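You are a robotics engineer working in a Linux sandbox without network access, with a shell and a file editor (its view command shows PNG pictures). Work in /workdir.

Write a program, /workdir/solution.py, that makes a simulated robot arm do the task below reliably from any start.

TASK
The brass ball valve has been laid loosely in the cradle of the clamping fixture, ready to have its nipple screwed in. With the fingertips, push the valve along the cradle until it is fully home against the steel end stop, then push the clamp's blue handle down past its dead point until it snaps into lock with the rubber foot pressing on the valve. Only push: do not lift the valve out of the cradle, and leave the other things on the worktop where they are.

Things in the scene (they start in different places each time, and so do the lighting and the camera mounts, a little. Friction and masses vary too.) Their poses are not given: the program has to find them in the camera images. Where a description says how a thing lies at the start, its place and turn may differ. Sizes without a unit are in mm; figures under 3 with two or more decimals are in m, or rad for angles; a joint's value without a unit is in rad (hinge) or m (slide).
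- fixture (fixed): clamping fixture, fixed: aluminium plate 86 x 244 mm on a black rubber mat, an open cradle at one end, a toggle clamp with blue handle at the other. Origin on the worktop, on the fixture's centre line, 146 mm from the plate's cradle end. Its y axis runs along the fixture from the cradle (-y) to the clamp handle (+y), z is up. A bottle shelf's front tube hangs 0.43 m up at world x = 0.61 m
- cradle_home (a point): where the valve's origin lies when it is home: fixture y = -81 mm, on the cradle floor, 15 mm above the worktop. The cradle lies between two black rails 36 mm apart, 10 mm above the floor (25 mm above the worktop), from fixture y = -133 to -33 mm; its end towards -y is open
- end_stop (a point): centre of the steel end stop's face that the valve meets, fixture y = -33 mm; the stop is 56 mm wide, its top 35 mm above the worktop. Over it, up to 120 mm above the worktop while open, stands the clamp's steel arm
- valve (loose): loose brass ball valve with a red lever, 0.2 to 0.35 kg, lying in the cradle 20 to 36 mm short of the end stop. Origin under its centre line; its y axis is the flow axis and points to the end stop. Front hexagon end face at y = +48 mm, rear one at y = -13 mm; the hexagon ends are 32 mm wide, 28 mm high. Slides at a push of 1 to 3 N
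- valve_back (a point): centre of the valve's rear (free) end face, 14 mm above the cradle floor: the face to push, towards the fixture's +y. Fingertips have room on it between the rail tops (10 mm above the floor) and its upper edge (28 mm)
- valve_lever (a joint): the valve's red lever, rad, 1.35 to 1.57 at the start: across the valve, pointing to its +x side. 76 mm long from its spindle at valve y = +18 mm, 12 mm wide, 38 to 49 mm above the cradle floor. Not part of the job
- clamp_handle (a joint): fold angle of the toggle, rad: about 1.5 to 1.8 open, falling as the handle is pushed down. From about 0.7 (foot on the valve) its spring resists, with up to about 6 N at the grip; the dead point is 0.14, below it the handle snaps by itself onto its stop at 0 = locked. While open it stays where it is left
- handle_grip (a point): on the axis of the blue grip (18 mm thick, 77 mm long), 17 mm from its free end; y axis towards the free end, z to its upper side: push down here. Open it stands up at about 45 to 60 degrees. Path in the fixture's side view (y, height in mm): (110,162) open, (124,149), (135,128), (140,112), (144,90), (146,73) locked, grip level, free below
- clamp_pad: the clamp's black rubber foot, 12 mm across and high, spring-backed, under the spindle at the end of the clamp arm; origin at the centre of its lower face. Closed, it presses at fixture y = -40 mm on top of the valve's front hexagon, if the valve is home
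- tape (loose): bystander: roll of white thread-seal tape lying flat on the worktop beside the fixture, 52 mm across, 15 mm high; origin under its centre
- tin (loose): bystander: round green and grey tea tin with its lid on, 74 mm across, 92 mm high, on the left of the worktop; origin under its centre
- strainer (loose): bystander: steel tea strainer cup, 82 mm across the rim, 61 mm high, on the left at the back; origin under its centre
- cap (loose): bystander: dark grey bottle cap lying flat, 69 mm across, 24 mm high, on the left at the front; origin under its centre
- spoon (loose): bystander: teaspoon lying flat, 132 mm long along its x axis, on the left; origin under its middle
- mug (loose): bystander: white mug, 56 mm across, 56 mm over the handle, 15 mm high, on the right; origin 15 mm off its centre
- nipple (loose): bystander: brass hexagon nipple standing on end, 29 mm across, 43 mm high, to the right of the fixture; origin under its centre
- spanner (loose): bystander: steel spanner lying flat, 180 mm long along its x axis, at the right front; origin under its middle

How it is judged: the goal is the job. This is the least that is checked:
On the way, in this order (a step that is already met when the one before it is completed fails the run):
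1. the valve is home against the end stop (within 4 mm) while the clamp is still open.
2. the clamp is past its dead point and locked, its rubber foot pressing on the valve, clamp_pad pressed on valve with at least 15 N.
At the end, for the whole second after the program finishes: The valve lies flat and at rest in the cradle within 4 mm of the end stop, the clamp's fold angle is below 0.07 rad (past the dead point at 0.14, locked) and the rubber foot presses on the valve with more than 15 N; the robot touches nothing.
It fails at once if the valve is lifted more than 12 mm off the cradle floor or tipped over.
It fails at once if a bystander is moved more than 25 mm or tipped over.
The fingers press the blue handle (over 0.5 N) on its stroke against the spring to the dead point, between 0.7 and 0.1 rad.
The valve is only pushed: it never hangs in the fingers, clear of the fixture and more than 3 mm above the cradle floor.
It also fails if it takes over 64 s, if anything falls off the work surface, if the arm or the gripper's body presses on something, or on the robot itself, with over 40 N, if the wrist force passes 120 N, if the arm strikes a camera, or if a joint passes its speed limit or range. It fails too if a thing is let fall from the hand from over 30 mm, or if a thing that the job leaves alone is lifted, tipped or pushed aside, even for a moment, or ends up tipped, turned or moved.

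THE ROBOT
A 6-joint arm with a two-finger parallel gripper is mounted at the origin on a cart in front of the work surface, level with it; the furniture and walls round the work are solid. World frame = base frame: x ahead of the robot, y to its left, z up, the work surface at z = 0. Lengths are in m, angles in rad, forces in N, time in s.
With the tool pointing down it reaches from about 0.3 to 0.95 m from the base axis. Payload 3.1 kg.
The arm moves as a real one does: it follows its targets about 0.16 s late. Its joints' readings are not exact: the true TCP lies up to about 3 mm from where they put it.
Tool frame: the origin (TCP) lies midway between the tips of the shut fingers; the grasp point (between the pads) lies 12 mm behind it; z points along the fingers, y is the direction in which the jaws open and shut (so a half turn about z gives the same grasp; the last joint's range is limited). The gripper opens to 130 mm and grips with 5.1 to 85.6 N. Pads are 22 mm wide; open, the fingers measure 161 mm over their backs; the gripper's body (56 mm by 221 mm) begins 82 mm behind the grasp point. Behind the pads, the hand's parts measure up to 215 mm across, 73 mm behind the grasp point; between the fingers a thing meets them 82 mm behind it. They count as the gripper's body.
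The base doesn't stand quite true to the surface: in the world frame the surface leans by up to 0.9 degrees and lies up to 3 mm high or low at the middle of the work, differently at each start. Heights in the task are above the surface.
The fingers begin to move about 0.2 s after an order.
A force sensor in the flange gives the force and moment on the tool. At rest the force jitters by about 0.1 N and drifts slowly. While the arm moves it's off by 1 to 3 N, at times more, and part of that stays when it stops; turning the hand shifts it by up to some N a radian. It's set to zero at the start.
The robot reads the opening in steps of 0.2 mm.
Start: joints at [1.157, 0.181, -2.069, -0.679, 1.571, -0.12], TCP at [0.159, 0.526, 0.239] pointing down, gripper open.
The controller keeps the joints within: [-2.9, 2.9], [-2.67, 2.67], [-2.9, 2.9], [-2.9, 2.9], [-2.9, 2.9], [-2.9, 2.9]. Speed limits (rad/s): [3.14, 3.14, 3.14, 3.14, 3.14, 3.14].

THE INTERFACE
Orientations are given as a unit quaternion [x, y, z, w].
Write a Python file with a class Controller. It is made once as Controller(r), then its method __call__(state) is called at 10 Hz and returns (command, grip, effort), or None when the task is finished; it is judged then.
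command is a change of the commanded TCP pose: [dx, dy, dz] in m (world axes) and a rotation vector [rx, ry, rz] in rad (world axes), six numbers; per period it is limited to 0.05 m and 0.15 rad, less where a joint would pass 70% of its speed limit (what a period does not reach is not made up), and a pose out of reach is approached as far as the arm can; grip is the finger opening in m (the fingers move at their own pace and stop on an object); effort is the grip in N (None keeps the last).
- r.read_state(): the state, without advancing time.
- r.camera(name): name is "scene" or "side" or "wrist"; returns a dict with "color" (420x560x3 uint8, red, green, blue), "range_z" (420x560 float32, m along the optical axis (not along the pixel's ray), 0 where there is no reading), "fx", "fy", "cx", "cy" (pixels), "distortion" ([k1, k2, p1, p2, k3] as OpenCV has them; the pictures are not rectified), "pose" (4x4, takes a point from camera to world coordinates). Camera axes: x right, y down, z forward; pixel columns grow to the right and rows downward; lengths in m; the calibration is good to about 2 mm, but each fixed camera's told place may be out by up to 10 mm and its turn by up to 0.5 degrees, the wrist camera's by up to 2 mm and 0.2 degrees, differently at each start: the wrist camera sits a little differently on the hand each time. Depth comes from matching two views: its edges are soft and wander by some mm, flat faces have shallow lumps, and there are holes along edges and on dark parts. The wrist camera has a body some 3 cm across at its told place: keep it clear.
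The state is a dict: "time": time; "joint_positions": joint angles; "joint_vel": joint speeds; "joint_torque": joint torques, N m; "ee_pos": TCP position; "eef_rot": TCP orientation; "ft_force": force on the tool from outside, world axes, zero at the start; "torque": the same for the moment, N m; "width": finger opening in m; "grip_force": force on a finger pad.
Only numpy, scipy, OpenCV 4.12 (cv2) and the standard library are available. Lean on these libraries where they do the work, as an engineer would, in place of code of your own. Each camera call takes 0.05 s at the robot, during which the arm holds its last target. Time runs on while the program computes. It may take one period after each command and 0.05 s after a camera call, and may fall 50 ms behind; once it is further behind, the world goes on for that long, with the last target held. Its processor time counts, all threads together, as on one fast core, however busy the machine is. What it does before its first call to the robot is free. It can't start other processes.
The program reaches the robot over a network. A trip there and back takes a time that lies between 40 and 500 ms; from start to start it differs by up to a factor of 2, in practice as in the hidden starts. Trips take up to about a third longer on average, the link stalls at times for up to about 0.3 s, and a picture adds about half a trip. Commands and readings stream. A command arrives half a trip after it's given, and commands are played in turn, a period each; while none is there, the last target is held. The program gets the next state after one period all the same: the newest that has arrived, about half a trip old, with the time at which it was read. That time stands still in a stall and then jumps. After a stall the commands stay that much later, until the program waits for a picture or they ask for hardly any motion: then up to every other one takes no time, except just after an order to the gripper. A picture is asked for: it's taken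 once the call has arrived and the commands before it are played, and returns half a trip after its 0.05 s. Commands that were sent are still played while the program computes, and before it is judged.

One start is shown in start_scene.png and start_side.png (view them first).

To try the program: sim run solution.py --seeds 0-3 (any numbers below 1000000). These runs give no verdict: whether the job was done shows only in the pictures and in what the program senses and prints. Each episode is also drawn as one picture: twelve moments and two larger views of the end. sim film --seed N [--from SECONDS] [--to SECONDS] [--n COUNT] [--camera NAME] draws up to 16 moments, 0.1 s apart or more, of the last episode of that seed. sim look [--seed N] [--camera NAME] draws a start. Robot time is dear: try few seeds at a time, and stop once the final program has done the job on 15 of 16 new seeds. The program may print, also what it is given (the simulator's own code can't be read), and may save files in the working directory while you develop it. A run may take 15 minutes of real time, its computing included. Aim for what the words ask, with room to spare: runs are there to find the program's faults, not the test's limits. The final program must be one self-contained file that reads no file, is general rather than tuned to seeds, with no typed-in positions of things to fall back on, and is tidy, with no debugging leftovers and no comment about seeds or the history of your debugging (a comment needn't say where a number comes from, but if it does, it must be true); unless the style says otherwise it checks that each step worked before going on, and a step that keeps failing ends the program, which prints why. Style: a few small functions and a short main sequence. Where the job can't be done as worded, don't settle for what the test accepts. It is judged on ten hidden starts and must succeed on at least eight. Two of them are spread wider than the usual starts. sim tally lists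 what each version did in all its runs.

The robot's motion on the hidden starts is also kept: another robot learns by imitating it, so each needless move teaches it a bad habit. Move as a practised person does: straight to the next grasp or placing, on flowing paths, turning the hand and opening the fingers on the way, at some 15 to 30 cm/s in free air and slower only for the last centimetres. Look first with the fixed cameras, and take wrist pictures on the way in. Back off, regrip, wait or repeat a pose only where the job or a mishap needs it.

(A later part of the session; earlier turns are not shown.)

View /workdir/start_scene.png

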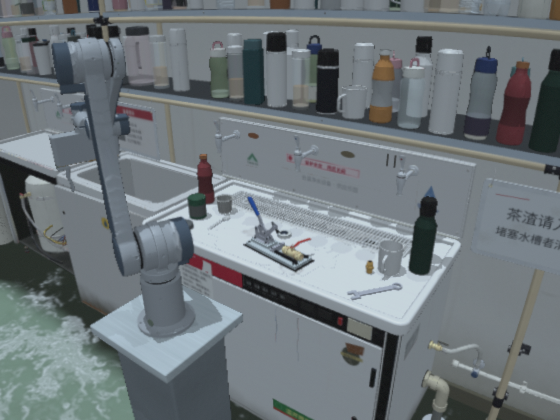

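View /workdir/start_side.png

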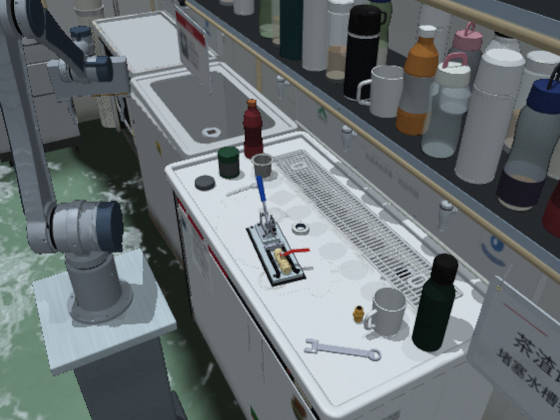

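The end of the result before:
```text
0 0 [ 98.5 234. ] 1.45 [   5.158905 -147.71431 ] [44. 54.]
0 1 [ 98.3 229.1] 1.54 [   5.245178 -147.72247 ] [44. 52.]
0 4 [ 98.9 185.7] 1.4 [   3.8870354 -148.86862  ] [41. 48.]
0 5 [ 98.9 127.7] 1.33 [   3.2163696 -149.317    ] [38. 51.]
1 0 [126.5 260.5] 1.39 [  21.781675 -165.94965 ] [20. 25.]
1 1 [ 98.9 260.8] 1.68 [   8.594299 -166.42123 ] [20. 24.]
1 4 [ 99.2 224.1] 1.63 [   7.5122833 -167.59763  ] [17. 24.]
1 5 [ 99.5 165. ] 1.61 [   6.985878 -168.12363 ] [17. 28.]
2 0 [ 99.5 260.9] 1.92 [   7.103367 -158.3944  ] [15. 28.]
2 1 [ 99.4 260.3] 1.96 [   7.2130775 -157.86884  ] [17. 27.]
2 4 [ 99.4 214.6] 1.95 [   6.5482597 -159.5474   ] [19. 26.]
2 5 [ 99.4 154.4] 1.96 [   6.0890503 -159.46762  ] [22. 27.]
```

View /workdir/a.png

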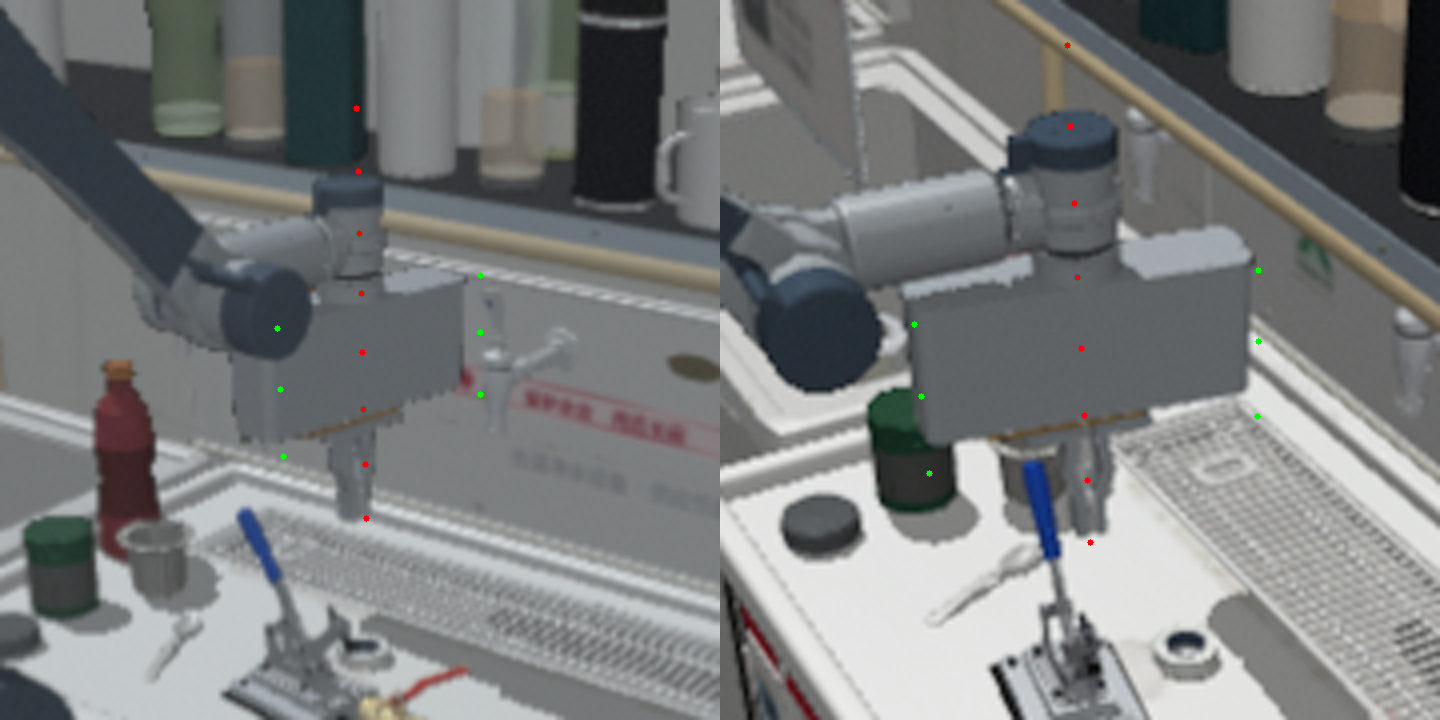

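```bash
cd /workdir; cat > solution.py <<'E'
"""Push the ball valve home in its cradle, then press the toggle clamp into lock.

Lengths are in m. Points "in the fixture" are (x, y, z) in the fixture's frame.
"""
import cv2
import numpy as np
from scipy.interpolate import PchipInterpolator
from scipy.optimize import least_squares
from scipy.spatial.transform import Rotation

PERIOD = 0.1
FAST, ACCEL = 0.28, 0.6                 # free-air speed and acceleration
GRIP_EFFORT = 30.0
KNOCK = 25.0                            # N: more than any step of the job needs

MAT_WIDTH, MAT_END, MAT_TOP = 0.098, -0.154, 0.003
VALVE_MIDDLE = np.array([0, -0.091, 0.032])     # typical, at the start
GRIP_MIDDLE = np.array([0, 0.097, 0.145])       # typical, while open
TAIL_HOME, TAIL_TOP = -0.104, 0.041     # the valve's rearmost brass edge when home
TIP_HALF = 0.011                        # from the TCP to the fingers' pushing edge
PUSH_HEIGHT = 0.030
GRIP_RADIUS = 0.009
# The grip point on its way from wide open to locked: y, height, slope of the grip (deg).
GRIP_PATH = np.array([(0.098, 0.169, 60), (0.110, 0.162, 52), (0.124, 0.149, 42),
                      (0.135, 0.128, 29), (0.140, 0.112, 20), (0.144, 0.090, 9),
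                      (0.146, 0.073, 0)])
# Fingers down, jaws across the fixture, wrist camera towards the handle.
HAND_IN_FIXTURE = Rotation.from_matrix([[0, 1, 0], [1, 0, 0], [0, 0, -1]])


class StepFailed(Exception):
    pass


class Frame:
    def __init__(self, origin, rot):
        self.origin, self.rot = origin, rot

    def to_world(self, points):
        return self.origin + np.asarray(points) @ self.rot.as_matrix().T

    def to_local(self, points):
        return (points - self.origin) @ self.rot.as_matrix()

    def moved(self, x=0.0, y=0.0, yaw=0.0):
        return Frame(self.to_world([x, y, 0]), self.rot * Rotation.from_euler("z", yaw))


# ---------------------------------------------------------------- seeing

def lens(pic):
    matrix = np.array([[pic["fx"], 0, pic["cx"]], [0, pic["fy"], pic["cy"]], [0, 0, 1]])
    return matrix, np.asarray(pic["distortion"], float)


def rays(pic, pixels):
    """World directions through pixels, scaled to unit depth."""
    xy = cv2.undistortPoints(np.asarray(pixels, float).reshape(-1, 1, 2), *lens(pic))[:, 0]
    return np.c_[xy, np.ones(len(xy))] @ pic["pose"][:3, :3].T


def cloud(pic, mask):
    """World points of the masked pixels that have a depth reading."""
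    v, u = np.nonzero(mask & (pic["range_z"] > 0))
    if not len(u):
        return np.empty((0, 3))
    return pic["pose"][:3, 3] + rays(pic, np.c_[u, v]) * pic["range_z"][v, u, None]


def top_view(pic, frame, xs, ys, height):
    """The picture resampled on a level grid in the frame: one row per y, one column per x."""
    x, y = np.meshgrid(xs, ys)
    world = frame.to_world(np.c_[x.ravel(), y.ravel(), np.full(x.size, height)])
    seen = (world - pic["pose"][:3, 3]) @ pic["pose"][:3, :3]
    uv = cv2.projectPoints(seen, np.zeros(3), np.zeros(3), *lens(pic))[0]
    uv = uv.reshape(*x.shape, 2).astype(np.float32)
    return cv2.remap(pic["color"], uv, None, cv2.INTER_LINEAR, borderMode=cv2.BORDER_REPLICATE)


def colour_masks(image):
    """Blue, brass and red pixels."""
    r, g, b = cv2.split(image.astype(np.float32))
    return ((b > 1.35 * r + 8) & (b > 1.2 * g + 4),
            (r > 1.15 * b + 8) & (g > 1.1 * b + 5) & (r > g) & (r < 1.5 * g),
            (r > 1.35 * np.maximum(g, b) + 5) & (g < 1.3 * b + 5))


def blobs(pic, mask, height):
    """Centres of the mask's part-sized blobs, taken to lie at the given height; largest first."""
    mask = cv2.morphologyEx(mask.astype(np.uint8), cv2.MORPH_CLOSE, np.ones((3, 3), np.uint8))
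    _, _, stats, centres = cv2.connectedComponentsWithStats(mask)
    eye, directions = pic["pose"][:3, 3], rays(pic, centres)
    depth = (height - eye[2]) / directions[:, 2]
    area = stats[:, cv2.CC_STAT_AREA] * (depth / pic["fx"]) ** 2
    return [eye + depth[i] * directions[i] for i in np.argsort(-area)
            if 0 < depth[i] < 2.5 and 1e-4 < area[i] < 6e-3]


def valve_and_grip(pic):
    """Brass with a red lever beside it and a blue grip a fixture's length away, or None."""
    blue, brass, red = colour_masks(pic["color"])
    grips, levers = blobs(pic, blue, GRIP_MIDDLE[2]), blobs(pic, red, 0.06)
    span = GRIP_MIDDLE[1] - VALVE_MIDDLE[1]
    for valve in blobs(pic, brass, VALVE_MIDDLE[2]):
        if any(np.linalg.norm((lever - valve)[:2]) < 0.07 for lever in levers):
            for grip in grips:
                if abs(np.linalg.norm((grip - valve)[:2]) - span) < 0.045:
                    return valve, grip
    return None


def rough_fixture(robot):
    """The fixture's frame from the fixed cameras, good to a centimetre or two."""
    for _ in range(3):
        found = [valve_and_grip(robot.camera(name)) for name in ("scene", "side")]
        found = [pair for pair in found if pair is not None]
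        if found:
            valve, grip = np.mean(found, axis=0)
            dx, dy, _ = grip - valve
            rot = Rotation.from_euler("z", np.arctan2(-dx, dy))
            return Frame(valve - rot.apply(VALVE_MIDDLE), rot)
    raise StepFailed("the fixed cameras do not show the valve and the blue handle")


def on_worktop(pic, frame):
    """The frame, laid on the worktop as the wrist camera sees it on both sides of the mat."""
    sparse = np.zeros(pic["range_z"].shape, bool)
    sparse[::5, ::5] = True
    x, y, z = frame.to_local(cloud(pic, sparse)).T
    near = (abs(x) > 0.06) & (abs(x) < 0.10) & (abs(z) < 0.02)
    if near.sum() < 100:
        return None
    design = np.c_[x, y, np.ones(len(x))][near]
    a, b, c = least_squares(lambda w: design @ w - z[near], [0, 0, np.median(z[near])],
                            lambda w: design, loss="cauchy", f_scale=0.001).x
    return Frame(frame.to_world([0, 0, c]), frame.rot * Rotation.from_rotvec([b, -a, 0]))


def darkening(profile):
    """Drop in log brightness across each sample of a profile, towards the higher indices."""
    return -cv2.Sobel(cv2.GaussianBlur(profile[None], (9, 1), 1.5), -1, 1, 0, ksize=1)[0] * 2


def fit_mat(pic, frame):
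    """The frame, moved onto the black mat's two long edges and its cradle end, or None."""
    step = 0.001
    xs, ys = np.arange(-0.09, 0.09, step), np.arange(-0.12, 0.03, 0.003)
    view = np.log(top_view(pic, frame, xs, ys, MAT_TOP).max(axis=2) + np.float32(5))
    width, fits = round(MAT_WIDTH / step), []
    for slope in np.arange(-0.2, 0.2, 0.004):
        columns = (xs + slope * ys[:, None] - xs[0]) / step
        rows = np.indices(view.shape)[0]
        sheared = cv2.remap(view, columns.astype(np.float32), rows.astype(np.float32),
                            cv2.INTER_LINEAR, borderMode=cv2.BORDER_REPLICATE)
        edge = darkening(sheared.mean(axis=0))
        score = (edge[:-width] - edge[width:]) / 2
        fits.append((score.max(), xs[score.argmax()] + MAT_WIDTH / 2, -np.arctan(slope)))
    contrast, x, yaw = max(fits)
    frame = frame.moved(x=x, yaw=yaw)

    xs, ys = np.arange(-0.046, 0.047, 0.002), MAT_END + np.arange(-0.04, 0.04, step)
    view = np.log(top_view(pic, frame, xs, ys, MAT_TOP).max(axis=2) + np.float32(5))
    edge = darkening(np.median(view, axis=1))
    if min(contrast, edge.max()) < 0.5:
        return None
    return frame.moved(y=ys[edge.argmax()] - MAT_END)


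def valve_tail(pic, fixture):
    """Fixture y of the valve's rearmost brass edge, or None."""
    ys = np.arange(-0.17, -0.04, 0.0005)
    _, brass, _ = colour_masks(top_view(pic, fixture, np.arange(-0.005, 0.0051, 0.001), ys, TAIL_TOP))
    rows = cv2.erode((brass.mean(axis=1) > 0.5).astype(np.uint8), np.ones((6, 1)), anchor=(0, 0))
    return ys[rows.argmax()] if rows.any() else None


def grip_top(pic, fixture):
    """Height of the blue grip's upper side near its free end, or None."""
    blue = cv2.erode(colour_masks(pic["color"])[0].astype(np.uint8), np.ones((7, 7)))
    x, y, z = fixture.to_local(cloud(pic, blue > 0)).T
    on_grip = (abs(x) < 0.02) & (y > 0.08) & (y < 0.18) & (z > 0.05)
    return np.percentile(z[on_grip], 75) if on_grip.sum() > 30 else None


# ---------------------------------------------------------------- moving

class Arm:
    """Keeps the commanded pose; its motions are generators of one command per period."""

    def __init__(self, state):
        self.state = state
        self.pos = np.array(state["ee_pos"])
        self.rot = Rotation.from_quat(state["eef_rot"])

    def step(self, pos, rot):
        if np.linalg.norm(self.state["ft_force"]) > KNOCK:
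            pass
        command = np.r_[pos - self.pos, (rot * self.rot.inv()).as_rotvec()]
        self.pos, self.rot = pos, rot
        return command, 0.0, GRIP_EFFORT

    def follow(self, points, speeds, rot=None, start_speed=0.0):
        """Flow through world points, passing each at no more than its speed, turning on the way."""
        points = np.vstack([self.pos, points])
        knots = np.r_[0, np.cumsum(np.linalg.norm(np.diff(points, axis=0), axis=1))]
        curve, s = PchipInterpolator(knots, points), np.linspace(0, knots[-1], 300)
        limit = np.interp(s, knots[1:], speeds)
        limit[0] = start_speed
        speed = np.sqrt(np.min(limit ** 2 + 2 * ACCEL * abs(s - s[:, None]), axis=1))
        times = np.r_[0, np.cumsum(2 * np.diff(s) / (speed[1:] + speed[:-1]))]
        first = self.rot
        turn = np.zeros(3) if rot is None else (rot * first.inv()).as_rotvec()
        for t in np.linspace(0, times[-1], max(1, round(times[-1] / PERIOD)) + 1)[1:]:
            done = np.interp(t, times, s)
            yield self.step(curve(done), Rotation.from_rotvec(turn * done / knots[-1]) * first)

    def hold(self, n):
        for _ in range(n):
            yield self.step(self.pos, self.rot)
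E
cat > exp.py <<'E'
import pickle,os
class Controller:
    def __init__(s,r): s.r=r;s.arm=None;s.log=[];s.tag=''
    def __call__(s,st):
        if s.arm is None: s.arm=Arm(st);s.g=s.main()
        s.arm.state=st;s.log.append((st,s.arm.pos,s.tag));return next(s.g,None)
    def main(s):
        arm,r=s.arm,s.r;pics=[]
        f=rough_fixture(r)
        look=f.to_world([0,-.145,.14]);via=look+.3*(arm.pos-look);via[2]=.22
        yield from arm.follow([via,(via+look)/2+[0,0,.015],look],[FAST,FAST,.05],f.rot*HAND_IN_FIXTURE)
        pic=r.camera('wrist');pics.append(pic)
        F=fit_mat(pic,on_worktop(pic,f));tail=valve_tail(pic,F)
        print('shift',f.to_local(F.origin),(f.rot.inv()*F.rot).as_rotvec(),'tail',tail)
        y0=tail-TIP_HALF-.010;H=F.rot*HAND_IN_FIXTURE
        s.tag='down'
        yield from arm.follow(F.to_world([[0,y0-.003,.06],[0,y0,.036],[0,y0+.006,PUSH_HEIGHT],[0,TAIL_HOME-TIP_HALF-.004,PUSH_HEIGHT]]),[.15,.06,.03,.03],H)
        s.tag='creep';yield from arm.hold(5)
        for i in range(30):
            if F.rot.inv().apply(arm.state['ft_force'])[1]<-7: break
            yield arm.step(arm.pos+F.rot.apply([0,.0006,0]),H)
        s.tag='hold';yield from arm.hold(5)
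        pic=r.camera('wrist');pics.append(pic);print('tail',valve_tail(pic,F))
        y=F.to_local(arm.pos)[1]
        th=np.radians(GRIP_PATH[:,2])
        P=np.c_[0*th,GRIP_PATH[:,0]-GRIP_RADIUS*np.sin(th)-TIP_HALF,GRIP_PATH[:,1]+GRIP_RADIUS*np.cos(th)]
        s.tag='over'
        yield from arm.follow(F.to_world([[0,y-.008,.038],[0,y-.005,.09],[0,-.075,.145],[0,0,.17],[0,.05,.175]]),[.08,FAST,FAST,FAST,.05],H)
        pics.append(r.camera('wrist'))
        s.tag='press';P[-1,2]+=.002
        yield from arm.follow(F.to_world(P),[.05,.05,.05,.05,.04,.02,.01],H)
        s.tag='hold';yield from arm.hold(6)
        pics.append(r.camera('wrist'))
        s.tag='up';yield from arm.follow(F.to_world([[0,.13,.14]]),[.1],H);yield from arm.hold(3)
        pic=r.camera('wrist');pics.append(pic);print('grip',grip_top(pic,F))
        yield from arm.follow(F.to_world([[0,-.11,.15]]),[.2],H);yield from arm.hold(3)
        pic=r.camera('wrist');pics.append(pic);print('tail',valve_tail(pic,F))
        k=len([n for n in os.listdir('data') if n[0]=='e'])
        pickle.dump(dict(pics=pics,o=F.origin,R=F.rot.as_matrix(),log=s.log),open(f'data/e{k}.pkl','wb'))
E
cat > t6.py <<'E'
from solution import *
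import pickle,time
np.set_printoptions(precision=4,suppress=True)
for k in range(3):
    d=pickle.load(open(f'data/q{k}.pkl','rb'))
    class R:
        def camera(s,n): return d['f'][n=='side']
    t=time.process_time();f=rough_fixture(R());print(time.process_time()-t)
    for i in (4,5):
        c=d['pics'][i];t=time.process_time();F=fit_mat(c,on_worktop(c,f));tl=valve_tail(c,F);t=time.process_time()-t
        q=F.to_local(cloud(c,c['range_z']>0));m=(abs(q[:,0])>.032)&(abs(q[:,0])<.039)&(abs(q[:,1]+.09)<.04)&(q[:,2]<.03);m2=(abs(q[:,0])<.02)&(abs(q[:,1]+.028)<.002)&(q[:,2]<.05)
        print(k,i,F.origin,F.rot.as_rotvec(),tl,t,np.median(q[m,2]),np.median(q[m2,2]))
E
python t6.py
```

```text
0.018774246999999855
0 4 [0.4815 0.033  0.0024] [-0.0015  0.0052  0.1961] -0.13149999999999998 0.01903479500000005 0.01462995246542989 0.03463813960118853
0 5 [0.4805 0.0328 0.002 ] [-0.0016  0.0051  0.1961] -0.13199999999999998 0.06019322599999999 0.014682380990480987 0.03462395852671186
0.04901590599999994
1 4 [0.5021 0.0576 0.0026] [ 0.0123 -0.0122 -0.1781] -0.12749999999999997 0.05978786800000013 0.0146188110457548 0.03457293969041485
1 5 [0.5018 0.0566 0.0024] [ 0.0125 -0.0121 -0.1861] -0.12699999999999997 0.062251671000000064 0.014648338735363245 0.03455583768962556
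0.017297222999999917
2 4 [0.4841 0.0598 0.0066] [ 0.0087 -0.0048 -0.2066] -0.12449999999999997 0.0618368680000001 0.014654661564386351 0.03464912026553266
2 5 [0.4838 0.0588 0.0062] [ 0.0089 -0.0044 -0.2146] -0.12399999999999997 0.061998498999999985 0.01462388443544489 0.034633493607309385
```

```bash
cd /workdir; cat solution.py exp.py > x.py; sim run x.py --seeds 3-3; cat > show.py <<'E'
import pickle,sys,numpy as np,cv2
np.set_printoptions(precision=1,suppress=True,linewidth=150)
d=pickle.load(open(sys.argv[1],'rb'));o,R=d['o'],d['R']
for st,p,tag in d['log'][int(sys.argv[2]):]:
    print(f"{st['time']:.2f} {tag:6s}",(p-o)@R*1e3,(st['ee_pos']-o)@R*1e3,st['ft_force']@R,round(st['width']*1e3,1))
P=[c['color'][:310,100:420,::-1] for c in d['pics']]
while len(P)%3:P.append(P[0]*0)
cv2.imwrite('a.png',cv2.resize(np.vstack([np.hstack(P[i:i+3]) for i in range(0,len(P),3)]),None,fx=1.6,fy=1.6))
E
python show.py data/e0.pkl 25
```

View /workdir/a.png

```text
seed 3: ran (20.96 s)
  peaks (forces smoothed over 0.04 s; joint_speed as a share of its limit): {'wrist_N': 12.77, 'joint_speed': 0.34}
  printed:
    shift [0.01199698 0.01199973 0.00134612] [ 1.93662922e-03 -2.15046215e-02 -1.59597660e-16] tail -0.13199999999999998
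    tail -0.09299999999999994
    grip 0.08906506955782412
    tail -0.10299999999999995
seed 3 drawn, picture: /workdir/pics/film_10_3.png
1 run
2.96        [-33.2 -95.1 179.2] [-64.6 -19.3 209.4] [ 0.  -0.4 -1. ] 0.4
3.06        [ -27.3 -110.2  170.7] [-54.8 -44.3 201.4] [-1.6 -1.3 -0.3] 0.4
3.17        [ -22.4 -122.5  163.2] [-44.5 -70.8 191.2] [-0.9  1.7 -1.1] 0.4
3.26        [ -18.5 -132.4  156.7] [-38.3 -87.  183.8] [ 0.5 -0.1 -0.3] 0.4
3.35        [ -15.4 -140.5  151.2] [ -32.5 -101.9  176.1] [-0.8 -0.8 -1.1] 0.4
3.46        [ -12.8 -147.   146.4] [ -27.  -116.3  167.8] [-1.3  0.3 -0.7] 0.4
3.56        [ -10.7 -152.4  142.5] [ -22.8 -126.9  161. ] [-1.6  0.7  0.2] 0.4
3.67        [  -9.  -156.7  139.2] [ -18.2 -136.1  155. ] [-0.4 -0.   0.2] 0.4
4.08 down   [  -8.4 -156.8  136.1] [  -9.6 -153.4  141.9] [-0.9  0.3 -0.2] 0.4
4.18 down   [  -6.6 -156.8  126.9] [  -9.3 -153.7  141.7] [-0.8  0.6 -0.4] 0.4
4.27 down   [  -4.3 -156.8  112.4] [  -8.7 -153.8  141.2] [-0.2  0.5 -0. ] 0.4
4.38 down   [  -2.3 -156.7   97.2] [  -5.6 -153.1  138.3] [-0.5 -0.1  1.2] 0.4
4.47 down   [  -0.9 -156.5   82.1] [  -4.1 -153.8  129.3] [-0.8  1.1  1.2] 0.4
4.58 down   [  -0.1 -156.2   67. ] [  -2.3 -154.3  116.2] [-0.7  0.8  0.7] 0.4
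4.67 down   [   0.  -155.6   52.3] [  -0.5 -154.4  101.5] [-0.2  0.4  0.1] 0.4
4.78 down   [   0.  -154.3   41.7] [   0.9 -154.3   86.4] [-1.2  0.1 -0.7] 0.4
4.87 down   [  -0.  -152.8   35.4] [   1.6 -154.    72.5] [-0.7  1.6 -0.8] 0.4
4.97 down   [  -0.  -149.5   31.1] [   1.7 -153.2   57.3] [-1.2  0.5 -0.7] 0.4
5.08 down   [   0.  -146.5   30. ] [   1.5 -152.    46.7] [ 0.8 -1.  -0.5] 0.4
5.16 down   [   0. -144.   30.] [   1.4 -150.8   40.5] [-0.1 -0.5 -0.6] 0.4
5.28 down   [   0.1 -141.4   30. ] [   0.7 -148.3   35.1] [-0.4  0.1 -1. ] 0.4
5.38 down   [   0.1 -138.6   30. ] [   0.3 -144.9   33.2] [ 0.  -0.1 -0.2] 0.4
5.48 down   [   0.1 -135.7   30. ] [   0.3 -141.6   32.8] [-0.7 -0.1 -0.1] 0.4
5.56 down   [   0.1 -132.6   30. ] [   0.4 -138.8   32.7] [ 0.2 -0.2 -0.7] 0.4
5.67 down   [   0.1 -129.5   30. ] [   0.7 -134.8   32.6] [-0.6  0.1  0.2] 0.4
5.77 down   [   0.1 -126.1   30. ] [   0.1 -133.5   32.6] [-0.2  0.3  0.3] 0.4
5.88 down   [   0.  -122.6   30. ] [  -0.2 -131.4   32.5] [-0.5  0.2 -0.1] 0.4
5.97 down   [  -0. -119.   30.] [  -0.3 -128.7   32.5] [-0.3  0.1  0.4] 0.4
6.06 creep  [  -0. -119.   30.] [  -0.2 -125.3   32.5] [-1.1 -1.   1. ] 0.4
6.17 creep  [  -0. -119.   30.] [  -0.2 -121.2   32.4] [-0.7 -1.   0.8] 0.4
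6.26 creep  [  -0. -119.   30.] [  -0.2 -117.9   32.4] [-0.6  0.4  0.7] 0.4
6.37 creep  [  -0. -119.   30.] [  -0.  -115.5   32.4] [-0.7 -0.1  0.2] 0.4
6.47 creep  [  -0. -119.   30.] [  -0.1 -115.1   32.3] [-0.7 -0.4 -0.1] 0.4
6.56 creep  [   0.  -118.4   30. ] [  -0.1 -115.1   32.3] [-0.5 -0.3 -0. ] 0.4
6.67 creep  [   0.  -117.8   30. ] [  -0.1 -115.1   32.3] [-0.7 -0.2 -0.2] 0.4
6.78 creep  [   0.  -117.2   30. ] [  -0.  -115.2   32.3] [-0.6  0.3 -0.1] 0.4
6.88 creep  [   0.  -116.6   30. ] [  -0.2 -115.1   32.3] [-0.7  0.1 -0.2] 0.4
6.97 creep  [   0. -116.   30.] [  -0.2 -115.1   32.4] [-0.3  0.  -0.3] 0.4
7.08 creep  [   0.  -115.4   30. ] [  -0.3 -115.    32.4] [-0.6 -0.5 -0.4] 0.4
7.17 creep  [   0.  -114.8   30. ] [  -0.4 -114.8   32.4] [-0.9 -0.6 -0.6] 0.4
7.28 creep  [   0.  -114.2   30. ] [  -0.5 -114.6   32.4] [-0.7 -0.3 -0.7] 0.4
7.32 creep  [   0.  -113.6   30. ] [  -0.5 -114.5   32.4] [-0.8 -0.4 -0.7] 0.4
7.47 creep  [   0. -113.   30.] [  -0.4 -112.8   32.4] [-0.5 -0.3 -0.9] 0.4
7.56 creep  [   0.  -112.4   30. ] [  -0.3 -112.    32.4] [-0.5 -0.6 -1. ] 0.4
7.67 creep  [   0.  -111.8   30. ] [  -0.2 -111.1   32.4] [-0.6 -0.6 -0.7] 0.4
7.75 creep  [   0.  -111.2   30. ] [  -0.2 -110.6   32.4] [-0.6 -0.5 -0.8] 0.4
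7.88 creep  [   0.  -110.6   30. ] [  -0.2 -109.9   32.4] [-0.5 -0.8  0.1] 0.4
7.98 creep  [   0. -110.   30.] [  -0.1 -109.2   32.4] [-0.8 -0.6 -0.2] 0.4
8.08 creep  [   0.  -109.4   30. ] [  -0.2 -108.6   32.4] [-0.4 -0.7 -0.2] 0.4
8.18 creep  [   0.  -108.8   30. ] [  -0.2 -108.    32.4] [-0.5 -0.8 -0.4] 0.4
8.28 creep  [   0.  -108.2   30. ] [  -0.2 -107.5   32.4] [-1.  -0.4 -0.2] 0.4
8.38 creep  [   0.  -107.6   30. ] [  -0.2 -106.8   32.4] [-0.8 -1.   0.2] 0.4
8.47 creep  [   0. -107.   30.] [  -0.2 -106.3   32.4] [-0.6 -0.9  0. ] 0.4
8.57 creep  [   0.  -106.4   30. ] [  -0.2 -105.7   32.4] [-0.4 -0.8 -0.2] 0.4
8.68 creep  [   0.  -105.8   30. ] [  -0.2 -105.    32.4] [-0.6 -0.4 -0.1] 0.4
8.78 creep  [   0.  -105.2   30. ] [  -0.2 -104.8   32.4] [-0.6 -1.8 -0.6] 0.4
8.87 creep  [   0.  -104.6   30. ] [  -0.2 -104.8   32.5] [-0.7 -4.2 -1.3] 0.4
8.97 creep  [   0. -104.   30.] [  -0.2 -104.7   32.5] [-0.5 -6.6 -1.2] 0.4
9.07 creep  [   0.  -103.4   30. ] [  -0.2 -104.7   32.6] [-0.7 -7.5 -0.9] 0.4
9.18 hold   [   0.  -103.4   30. ] [  -0.2 -104.6   32.7] [-1.  -9.5 -0.5] 0.4
9.28 hold   [   0.  -103.4   30. ] [  -0.2 -104.6   32.8] [ -1.5 -11.2  -0.6] 0.4
9.38 hold   [   0.  -103.4   30. ] [  -0.2 -104.6   32.8] [ -1.5 -12.1  -0.4] 0.4
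9.47 hold   [   0.  -103.4   30. ] [  -0.1 -104.5   32.9] [ -1.6 -12.6  -0.2] 0.4
9.57 hold   [   0.  -103.4   30. ] [  -0.2 -104.5   32.9] [ -1.6 -12.5  -0.2] 0.4
10.00 over   [  -0.  -106.4   32.1] [  -0.2 -104.5   32.9] [ -1.7 -12.7  -0.4] 0.4
10.09 over   [  -0.  -111.4   37.9] [  -0.2 -104.5   32.9] [ -1.6 -12.6  -0.1] 0.4
10.18 over   [   0.1 -111.3   46.8] [  -0.2 -104.6   33. ] [-0.5 -9.8 -1. ] 0.4
10.28 over   [   0.1 -110.6   62.1] [  -1.5 -104.7   34.9] [ 0.  -2.8 -1.8] 0.4
10.39 over   [   0.  -109.    84.5] [  -1.8 -105.8   41.2] [-0.5  1.  -1.1] 0.4
10.49 over   [  -0.  -101.8  111.1] [  -1.6 -106.2   51.2] [-2.2  0.1 -0.6] 0.4
10.58 over   [  0.  -84.3 136.7] [  -1.6 -106.1   65.5] [-0.3 -0.  -1.8] 0.4
10.68 over   [ -0.  -63.4 151.8] [  -1.3 -103.9   85.7] [-1.6 -0.8 -2.3] 0.4
10.79 over   [ -0.  -35.8 162.2] [ -0.7 -94.8 112. ] [-2.  -0.1 -1.6] 0.4
10.87 over   [  0.   -6.4 169. ] [ -0.1 -83.5 129.5] [-0.9 -0.6 -0.2] 0.4
11.00 over   [ -0.   16.2 172.3] [ -0.3 -55.3 151.6] [ 0.9 -1.2 -0.4] 0.4
11.07 over   [ -0.   32.6 174.1] [ -0.4 -35.8 159.9] [-1.1  0.9 -1.4] 0.4
11.19 over   [ -0.   43.3 174.8] [ -0.8  -2.7 168.4] [-0.5  2.1 -0.5] 0.4
11.30 over   [ -0.  50. 175.] [ -1.3  21.2 172.5] [-1.1  0.5 -1.5] 0.4
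11.62 press  [ -0.  53. 175.] [ -1.   52.5 176.7] [-0.5  0.6 -0.6] 0.4
11.74 press  [ -0.   58.2 174.9] [ -0.7  53.1 177.1] [-0.6  0.4 -0.6] 0.4
11.84 press  [ -0.   63.2 174.7] [ -0.4  53.1 177.4] [-0.8  0.3 -1. ] 0.4
11.94 press  [ -0.   68.1 174.4] [  0.1  54.  177.9] [-0.3  0.  -0.3] 0.4
12.05 press  [ -0.   72.9 174.1] [  0.1  59.5 177.9] [-0.7 -0.4 -0.7] 0.4
12.13 press  [ -0.   77.7 173.7] [ -0.1  64.1 177.6] [0.3 0.2 0.1] 0.4
12.23 press  [  0.   82.4 172.8] [ -0.3  69.5 177. ] [-0.9 -0.6  0.2] 0.4
12.35 press  [  0.   86.9 170.6] [ -0.6  75.5 176.2] [-0.4  0.2 -0.2] 0.4
12.45 press  [ -0.   91.3 167.9] [ -0.9  80.4 175.4] [-0.3 -0.2 -0.7] 0.4
12.54 press  [ -0.   95.4 165.3] [ -0.5  84.7 174.6] [-0.3  0.2  0. ] 0.4
12.65 press  [ -0.   99.6 162.4] [ -0.2  89.7 172.6] [-0.5 -0.4 -0.1] 0.4
12.76 press  [ -0.  103.4 159.2] [  0.4  94.4 170.5] [-0.7 -0.2 -0.5] 0.4
12.84 press  [ -0.  106.9 155.8] [  0.9  97.9 168.7] [-1.1  0.  -0.1] 0.4
12.95 press  [  0.  110.  152.1] [  1.3 102.3 165.9] [0.5 0.3 0.2] 0.4
13.03 press  [  0.  112.8 148. ] [  0.9 105.5 163. ] [-0.1 -0.   0.6] 0.4
13.14 press  [  0.  115.5 143.7] [  0.4 109.3 159. ] [-0.4  0.1  0.1] 0.4
13.25 press  [  0.  117.9 139.3] [  0.2 112.7 154.8] [-1.  -0.3  0.1] 0.4
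13.36 press  [ -0.  120.1 134.9] [  0.  116.  150.3] [-0.3  0.   1. ] 0.4
13.43 press  [ -0.  122.1 130.6] [ -0.1 118.2 147.1] [ 0.2 -0.2  0.5] 0.4
13.55 press  [ -0.  123.8 126.4] [ -0.2 121.3 142. ] [-0.9  0.1 -0.6] 0.4
13.65 press  [  0.  125.3 122.4] [ -0.3 123.2 137.5] [ 0.3  0.3 -0.2] 0.4
13.75 press  [ -0.  126.5 118.7] [ -0.3 125.  133.2] [-1.1 -0.6  1.1] 0.4
13.85 press  [ -0.  127.5 115.2] [ -0.3 126.6 129.2] [-0.7 -0.6 -0.1] 0.4
13.93 press  [ -0.  128.4 112. ] [ -0.3 127.7 126. ] [-1.   0.3  0.2] 0.4
14.06 press  [ -0.  129.1 109. ] [ -0.2 129.2 121.4] [-2.1  0.6  0.6] 0.4
14.12 press  [ -0.  129.8 106.3] [ -0.2 129.9 119. ] [-1.5  0.8  0. ] 0.4
14.24 press  [ -0.  130.4 103.9] [ -0.1 131.1 115.3] [-1.1  0.2  0.5] 0.4
14.35 press  [ -0.  130.9 101.6] [ -0.1 132.2 112.2] [-0.7 -0.   2.2] 0.4
14.45 press  [  0.  131.4  99.5] [ -0.  133.  109.5] [-1.4  0.4  3. ] 0.4
14.55 press  [ -0.  131.9  97.6] [ -0.1 133.8 107. ] [-1.5  0.2  3.7] 0.4
14.65 press  [ -0.  132.3  95.8] [ -0.1 134.5 104.7] [-1.2 -0.3  3.9] 0.4
14.74 press  [ -0.  132.7  94.1] [ -0.2 135.  102.7] [-1.6  1.7  4.2] 0.4
14.82 press  [ -0.  133.1  92.6] [ -0.1 135.4 101.1] [-1.4  2.2  4.4] 0.4
14.93 press  [ -0.  133.4  91.1] [ -0.1 135.7  99. ] [-1.5  2.8  4.5] 0.4
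14.93 press  [ -0.  133.7  89.7] [ -0.1 135.7  99. ] [-1.5  2.8  4.5] 0.4
14.93 press  [ -0.  134.   88.4] [ -0.1 135.7  99. ] [-1.5  2.8  4.5] 0.4
15.25 press  [ -0.  134.3  87.2] [ -0.3 136.3  94. ] [-0.6  3.2  3.3] 0.4
15.35 press  [ -0.  134.6  86.1] [ -0.2 136.4  93.3] [-0.5  3.1  3. ] 0.4
15.44 press  [ -0.  134.8  85. ] [ -0.3 136.5  92.3] [-0.6  1.9  2.5] 0.4
15.53 press  [  0. 135.  84.] [ -0.3 136.6  91.2] [0.1 1.7 2.1] 0.4
15.64 hold   [  0. 135.  84.] [ -0.3 136.8  89.8] [0.5 2.2 2.1] 0.4
15.75 hold   [  0. 135.  84.] [ -0.4 137.   88.5] [0.4 1.3 1.2] 0.4
15.86 hold   [  0. 135.  84.] [ -0.4 137.2  87.3] [-0.1  0.9  0.3] 0.4
15.95 hold   [  0. 135.  84.] [ -0.5 137.3  86.5] [0.2 0.4 0.4] 0.4
16.05 hold   [  0. 135.  84.] [ -0.4 137.4  86.2] [-0.1  0.  -0. ] 0.4
16.16 hold   [  0. 135.  84.] [ -0.4 137.4  86.2] [-0.3  0.3 -0.1] 0.4
16.54 up     [  0.  134.7  87.5] [ -0.3 137.5  86.3] [-0.6 -0.1  0.1] 0.4
16.64 up     [  0.  133.8  97.1] [ -0.3 137.5  86.3] [-0.7  0.2  0.2] 0.4
16.74 up     [  0.  132.9 107.8] [ -0.5 137.3  86.8] [ 0.2 -0.1 -0.4] 0.4
16.85 up     [  0.  131.9 118.6] [ -1.6 135.1  91.4] [-0.2 -0.3 -2.2] 0.4
16.94 up     [  0.  131.  129.3] [ -1.4 136.2  99.9] [-1.3  2.1  0.1] 0.4
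17.04 up     [  0. 130. 140.] [ -1.5 136.  108.6] [-0.5  0.8  0. ] 0.4
17.12 up     [  0. 130. 140.] [ -1.5 135.3 116.6] [-0.2  0.1 -1.1] 0.4
17.24 up     [  0. 130. 140.] [ -1.4 134.2 128.8] [-0.6 -0.5 -1.8] 0.4
17.33 up     [  0. 130. 140.] [ -0.9 133.4 137.1] [-0.4 -0.4  0.2] 0.4
17.73 up     [  0.  127.1 140.1] [ -0.5 132.8 142. ] [-0.2  0.3 -0.4] 0.4
17.82 up     [  0.  118.6 140.5] [ -0.4 132.7 142.1] [-0.5  0.6 -0.4] 0.4
17.93 up     [  0.  104.3 141.1] [ -0.1 132.4 142.5] [-0.2  0.8 -0.6] 0.4
18.02 up     [ -0.   85.2 141.9] [  0.9 129.1 143.5] [0.1 0.  0.5] 0.4
18.12 up     [  0.   65.7 142.7] [  0.5 120.2 143.5] [-1.   0.8 -0.3] 0.4
18.20 up     [  0.   46.2 143.5] [  0.  108.2 143.5] [-0.  -0.3 -0.6] 0.4
18.32 up     [ -0.   26.7 144.3] [  0.2  86.9 144.4] [0.6 1.7 1.2] 0.4
18.42 up     [  0.    7.1 145.1] [  0.3  69.8 145.1] [-2.   1.2  0.1] 0.4
18.52 up     [ -0.  -12.4 145.9] [  0.4  50.5 146. ] [ 1.3 -0.1  1.2] 0.4
18.62 up     [  0.  -31.9 146.7] [  0.7  31.1 147. ] [ 0.5  1.  -0.6] 0.4
18.71 up     [  0.  -51.4 147.6] [  1.2  13.1 148.1] [-0.9  1.2 -2.1] 0.4
18.82 up     [ -0.  -71.  148.4] [  1.4  -9.7 149.2] [-1.  -0.1  0.1] 0.4
18.93 up     [  0.  -90.5 149.2] [  1.2 -29.2 149.9] [0.2 0.2 0.5] 0.4
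19.02 up     [  -0. -110.  150.] [ -0.2 -48.5 149.9] [-0.2  0.1  0.2] 0.4
19.12 up     [  -0. -110.  150.] [ -1.  -67.8 150.2] [-0.4 -0.1 -1. ] 0.4
19.22 up     [  -0. -110.  150.] [ -1.  -85.6 151.2] [-0.5 -0.3 -0.6] 0.4
19.32 up     [  -0. -110.  150.] [  -1.3 -103.   152.5] [-0.2  0.1 -0. ] 0.4
```

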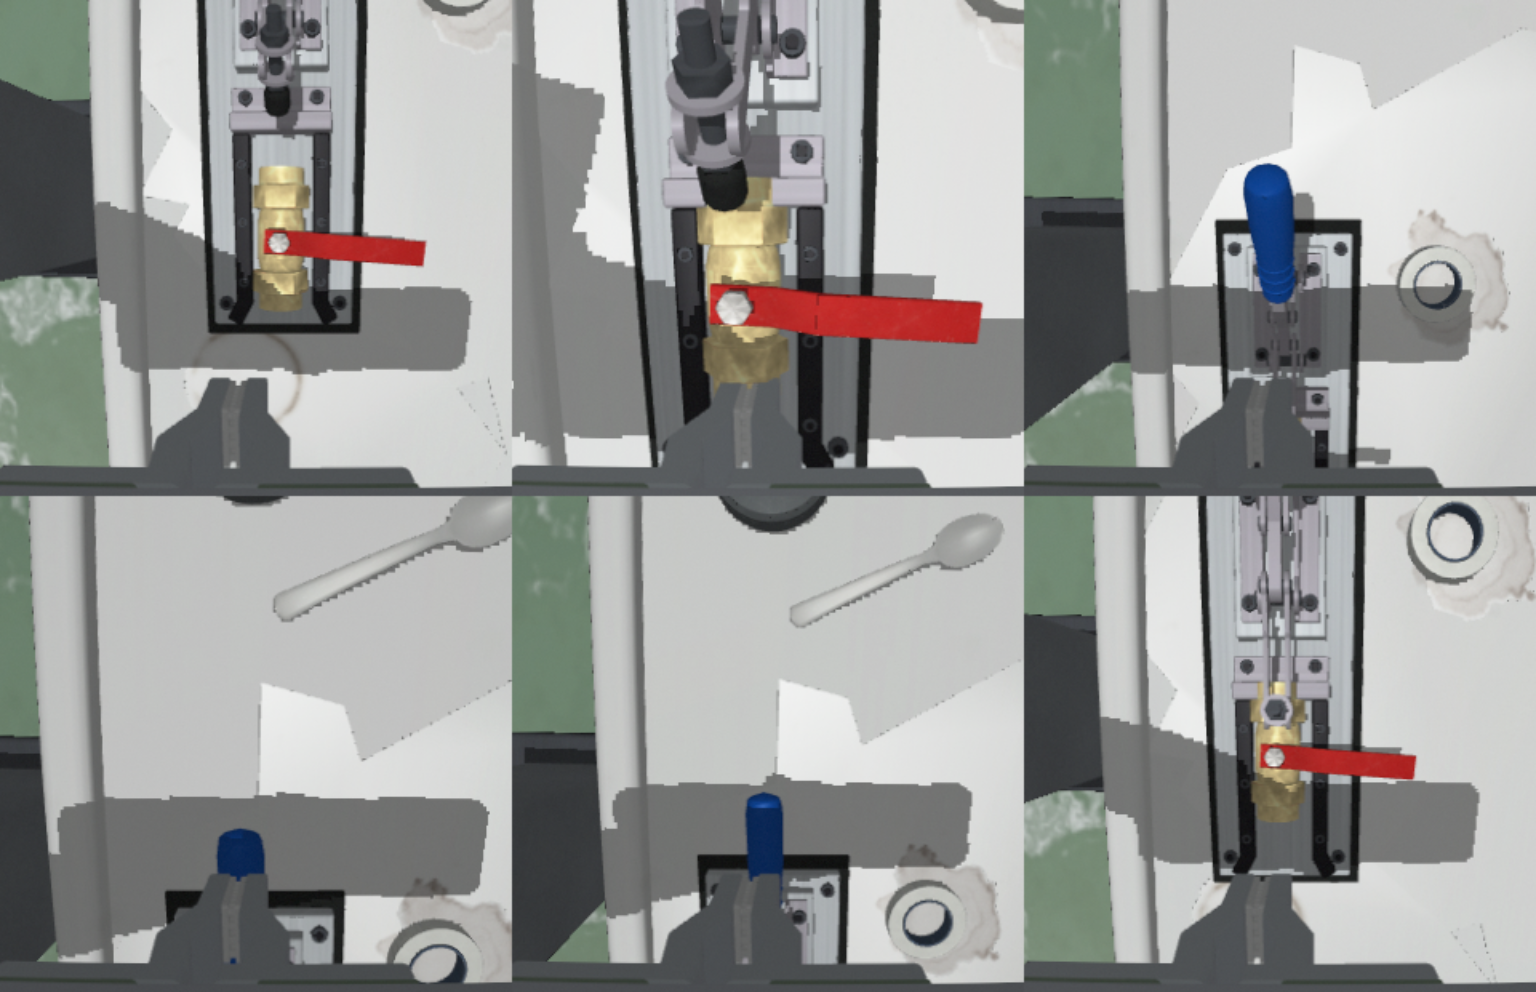

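```bash
cd /workdir; cat > t7.py <<'E'
from solution import *
import pickle,sys
d=pickle.load(open(sys.argv[1],'rb'));F=Frame(d['o'],Rotation.from_matrix(d['R']))
for i in map(int,sys.argv[2:]):
    c=d['pics'][i];b=cv2.erode(colour_masks(c['color'])[0].astype(np.uint8),np.ones((5,5)))
    q=F.to_local(cloud(c,b>0))*1e3
    print(i)
    for y in range(50,175,6):
        m=abs(q[:,1]-y)<3
        if m.sum()>5: print(' ',y,m.sum(),np.round([np.median(q[m,0]),np.median(q[m,2]),q[m,2].max()],1))
E
python t7.py data/e0.pkl 2 3 4; sim film --seed 3 --from 14.2 --to 17.5 --n 12 --camera side
```

View /workdir/pics/film_10_3.png

```text
2
  74 43 [  0.9 125.6 128.5]
  80 111 [  1.6 129.9 136.5]
  86 142 [  1.5 137.7 143.2]
  92 150 [  1.4 146.  151. ]
  98 177 [  1.6 151.7 157.8]
  104 228 [  1.8 159.4 165. ]
  110 244 [  1.6 165.5 171. ]
  116 280 [  1.5 171.9 176.1]
  122 253 [  1.1 172.5 175.5]
  128 49 [  0.6 169.3 172.2]
3
  146 10 [-6.1 84.  88.6]
  152 222 [ 1.  88.5 90.4]
  158 269 [ 1.1 87.7 90.3]
  164 44 [-0.3 84.4 86.8]
4
  128 102 [ 0.5 87.2 94.9]
  134 133 [  1.3  87.5 111.6]
  140 135 [ 0.8 88.  90.3]
  146 136 [ 1.5 88.2 91.1]
  152 144 [ 1.  88.8 91. ]
  158 140 [ 1.6 88.2 91.8]
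  164 12 [ 1.9 85.4 87. ]
picture: /workdir/pics/part_0_3.png
```

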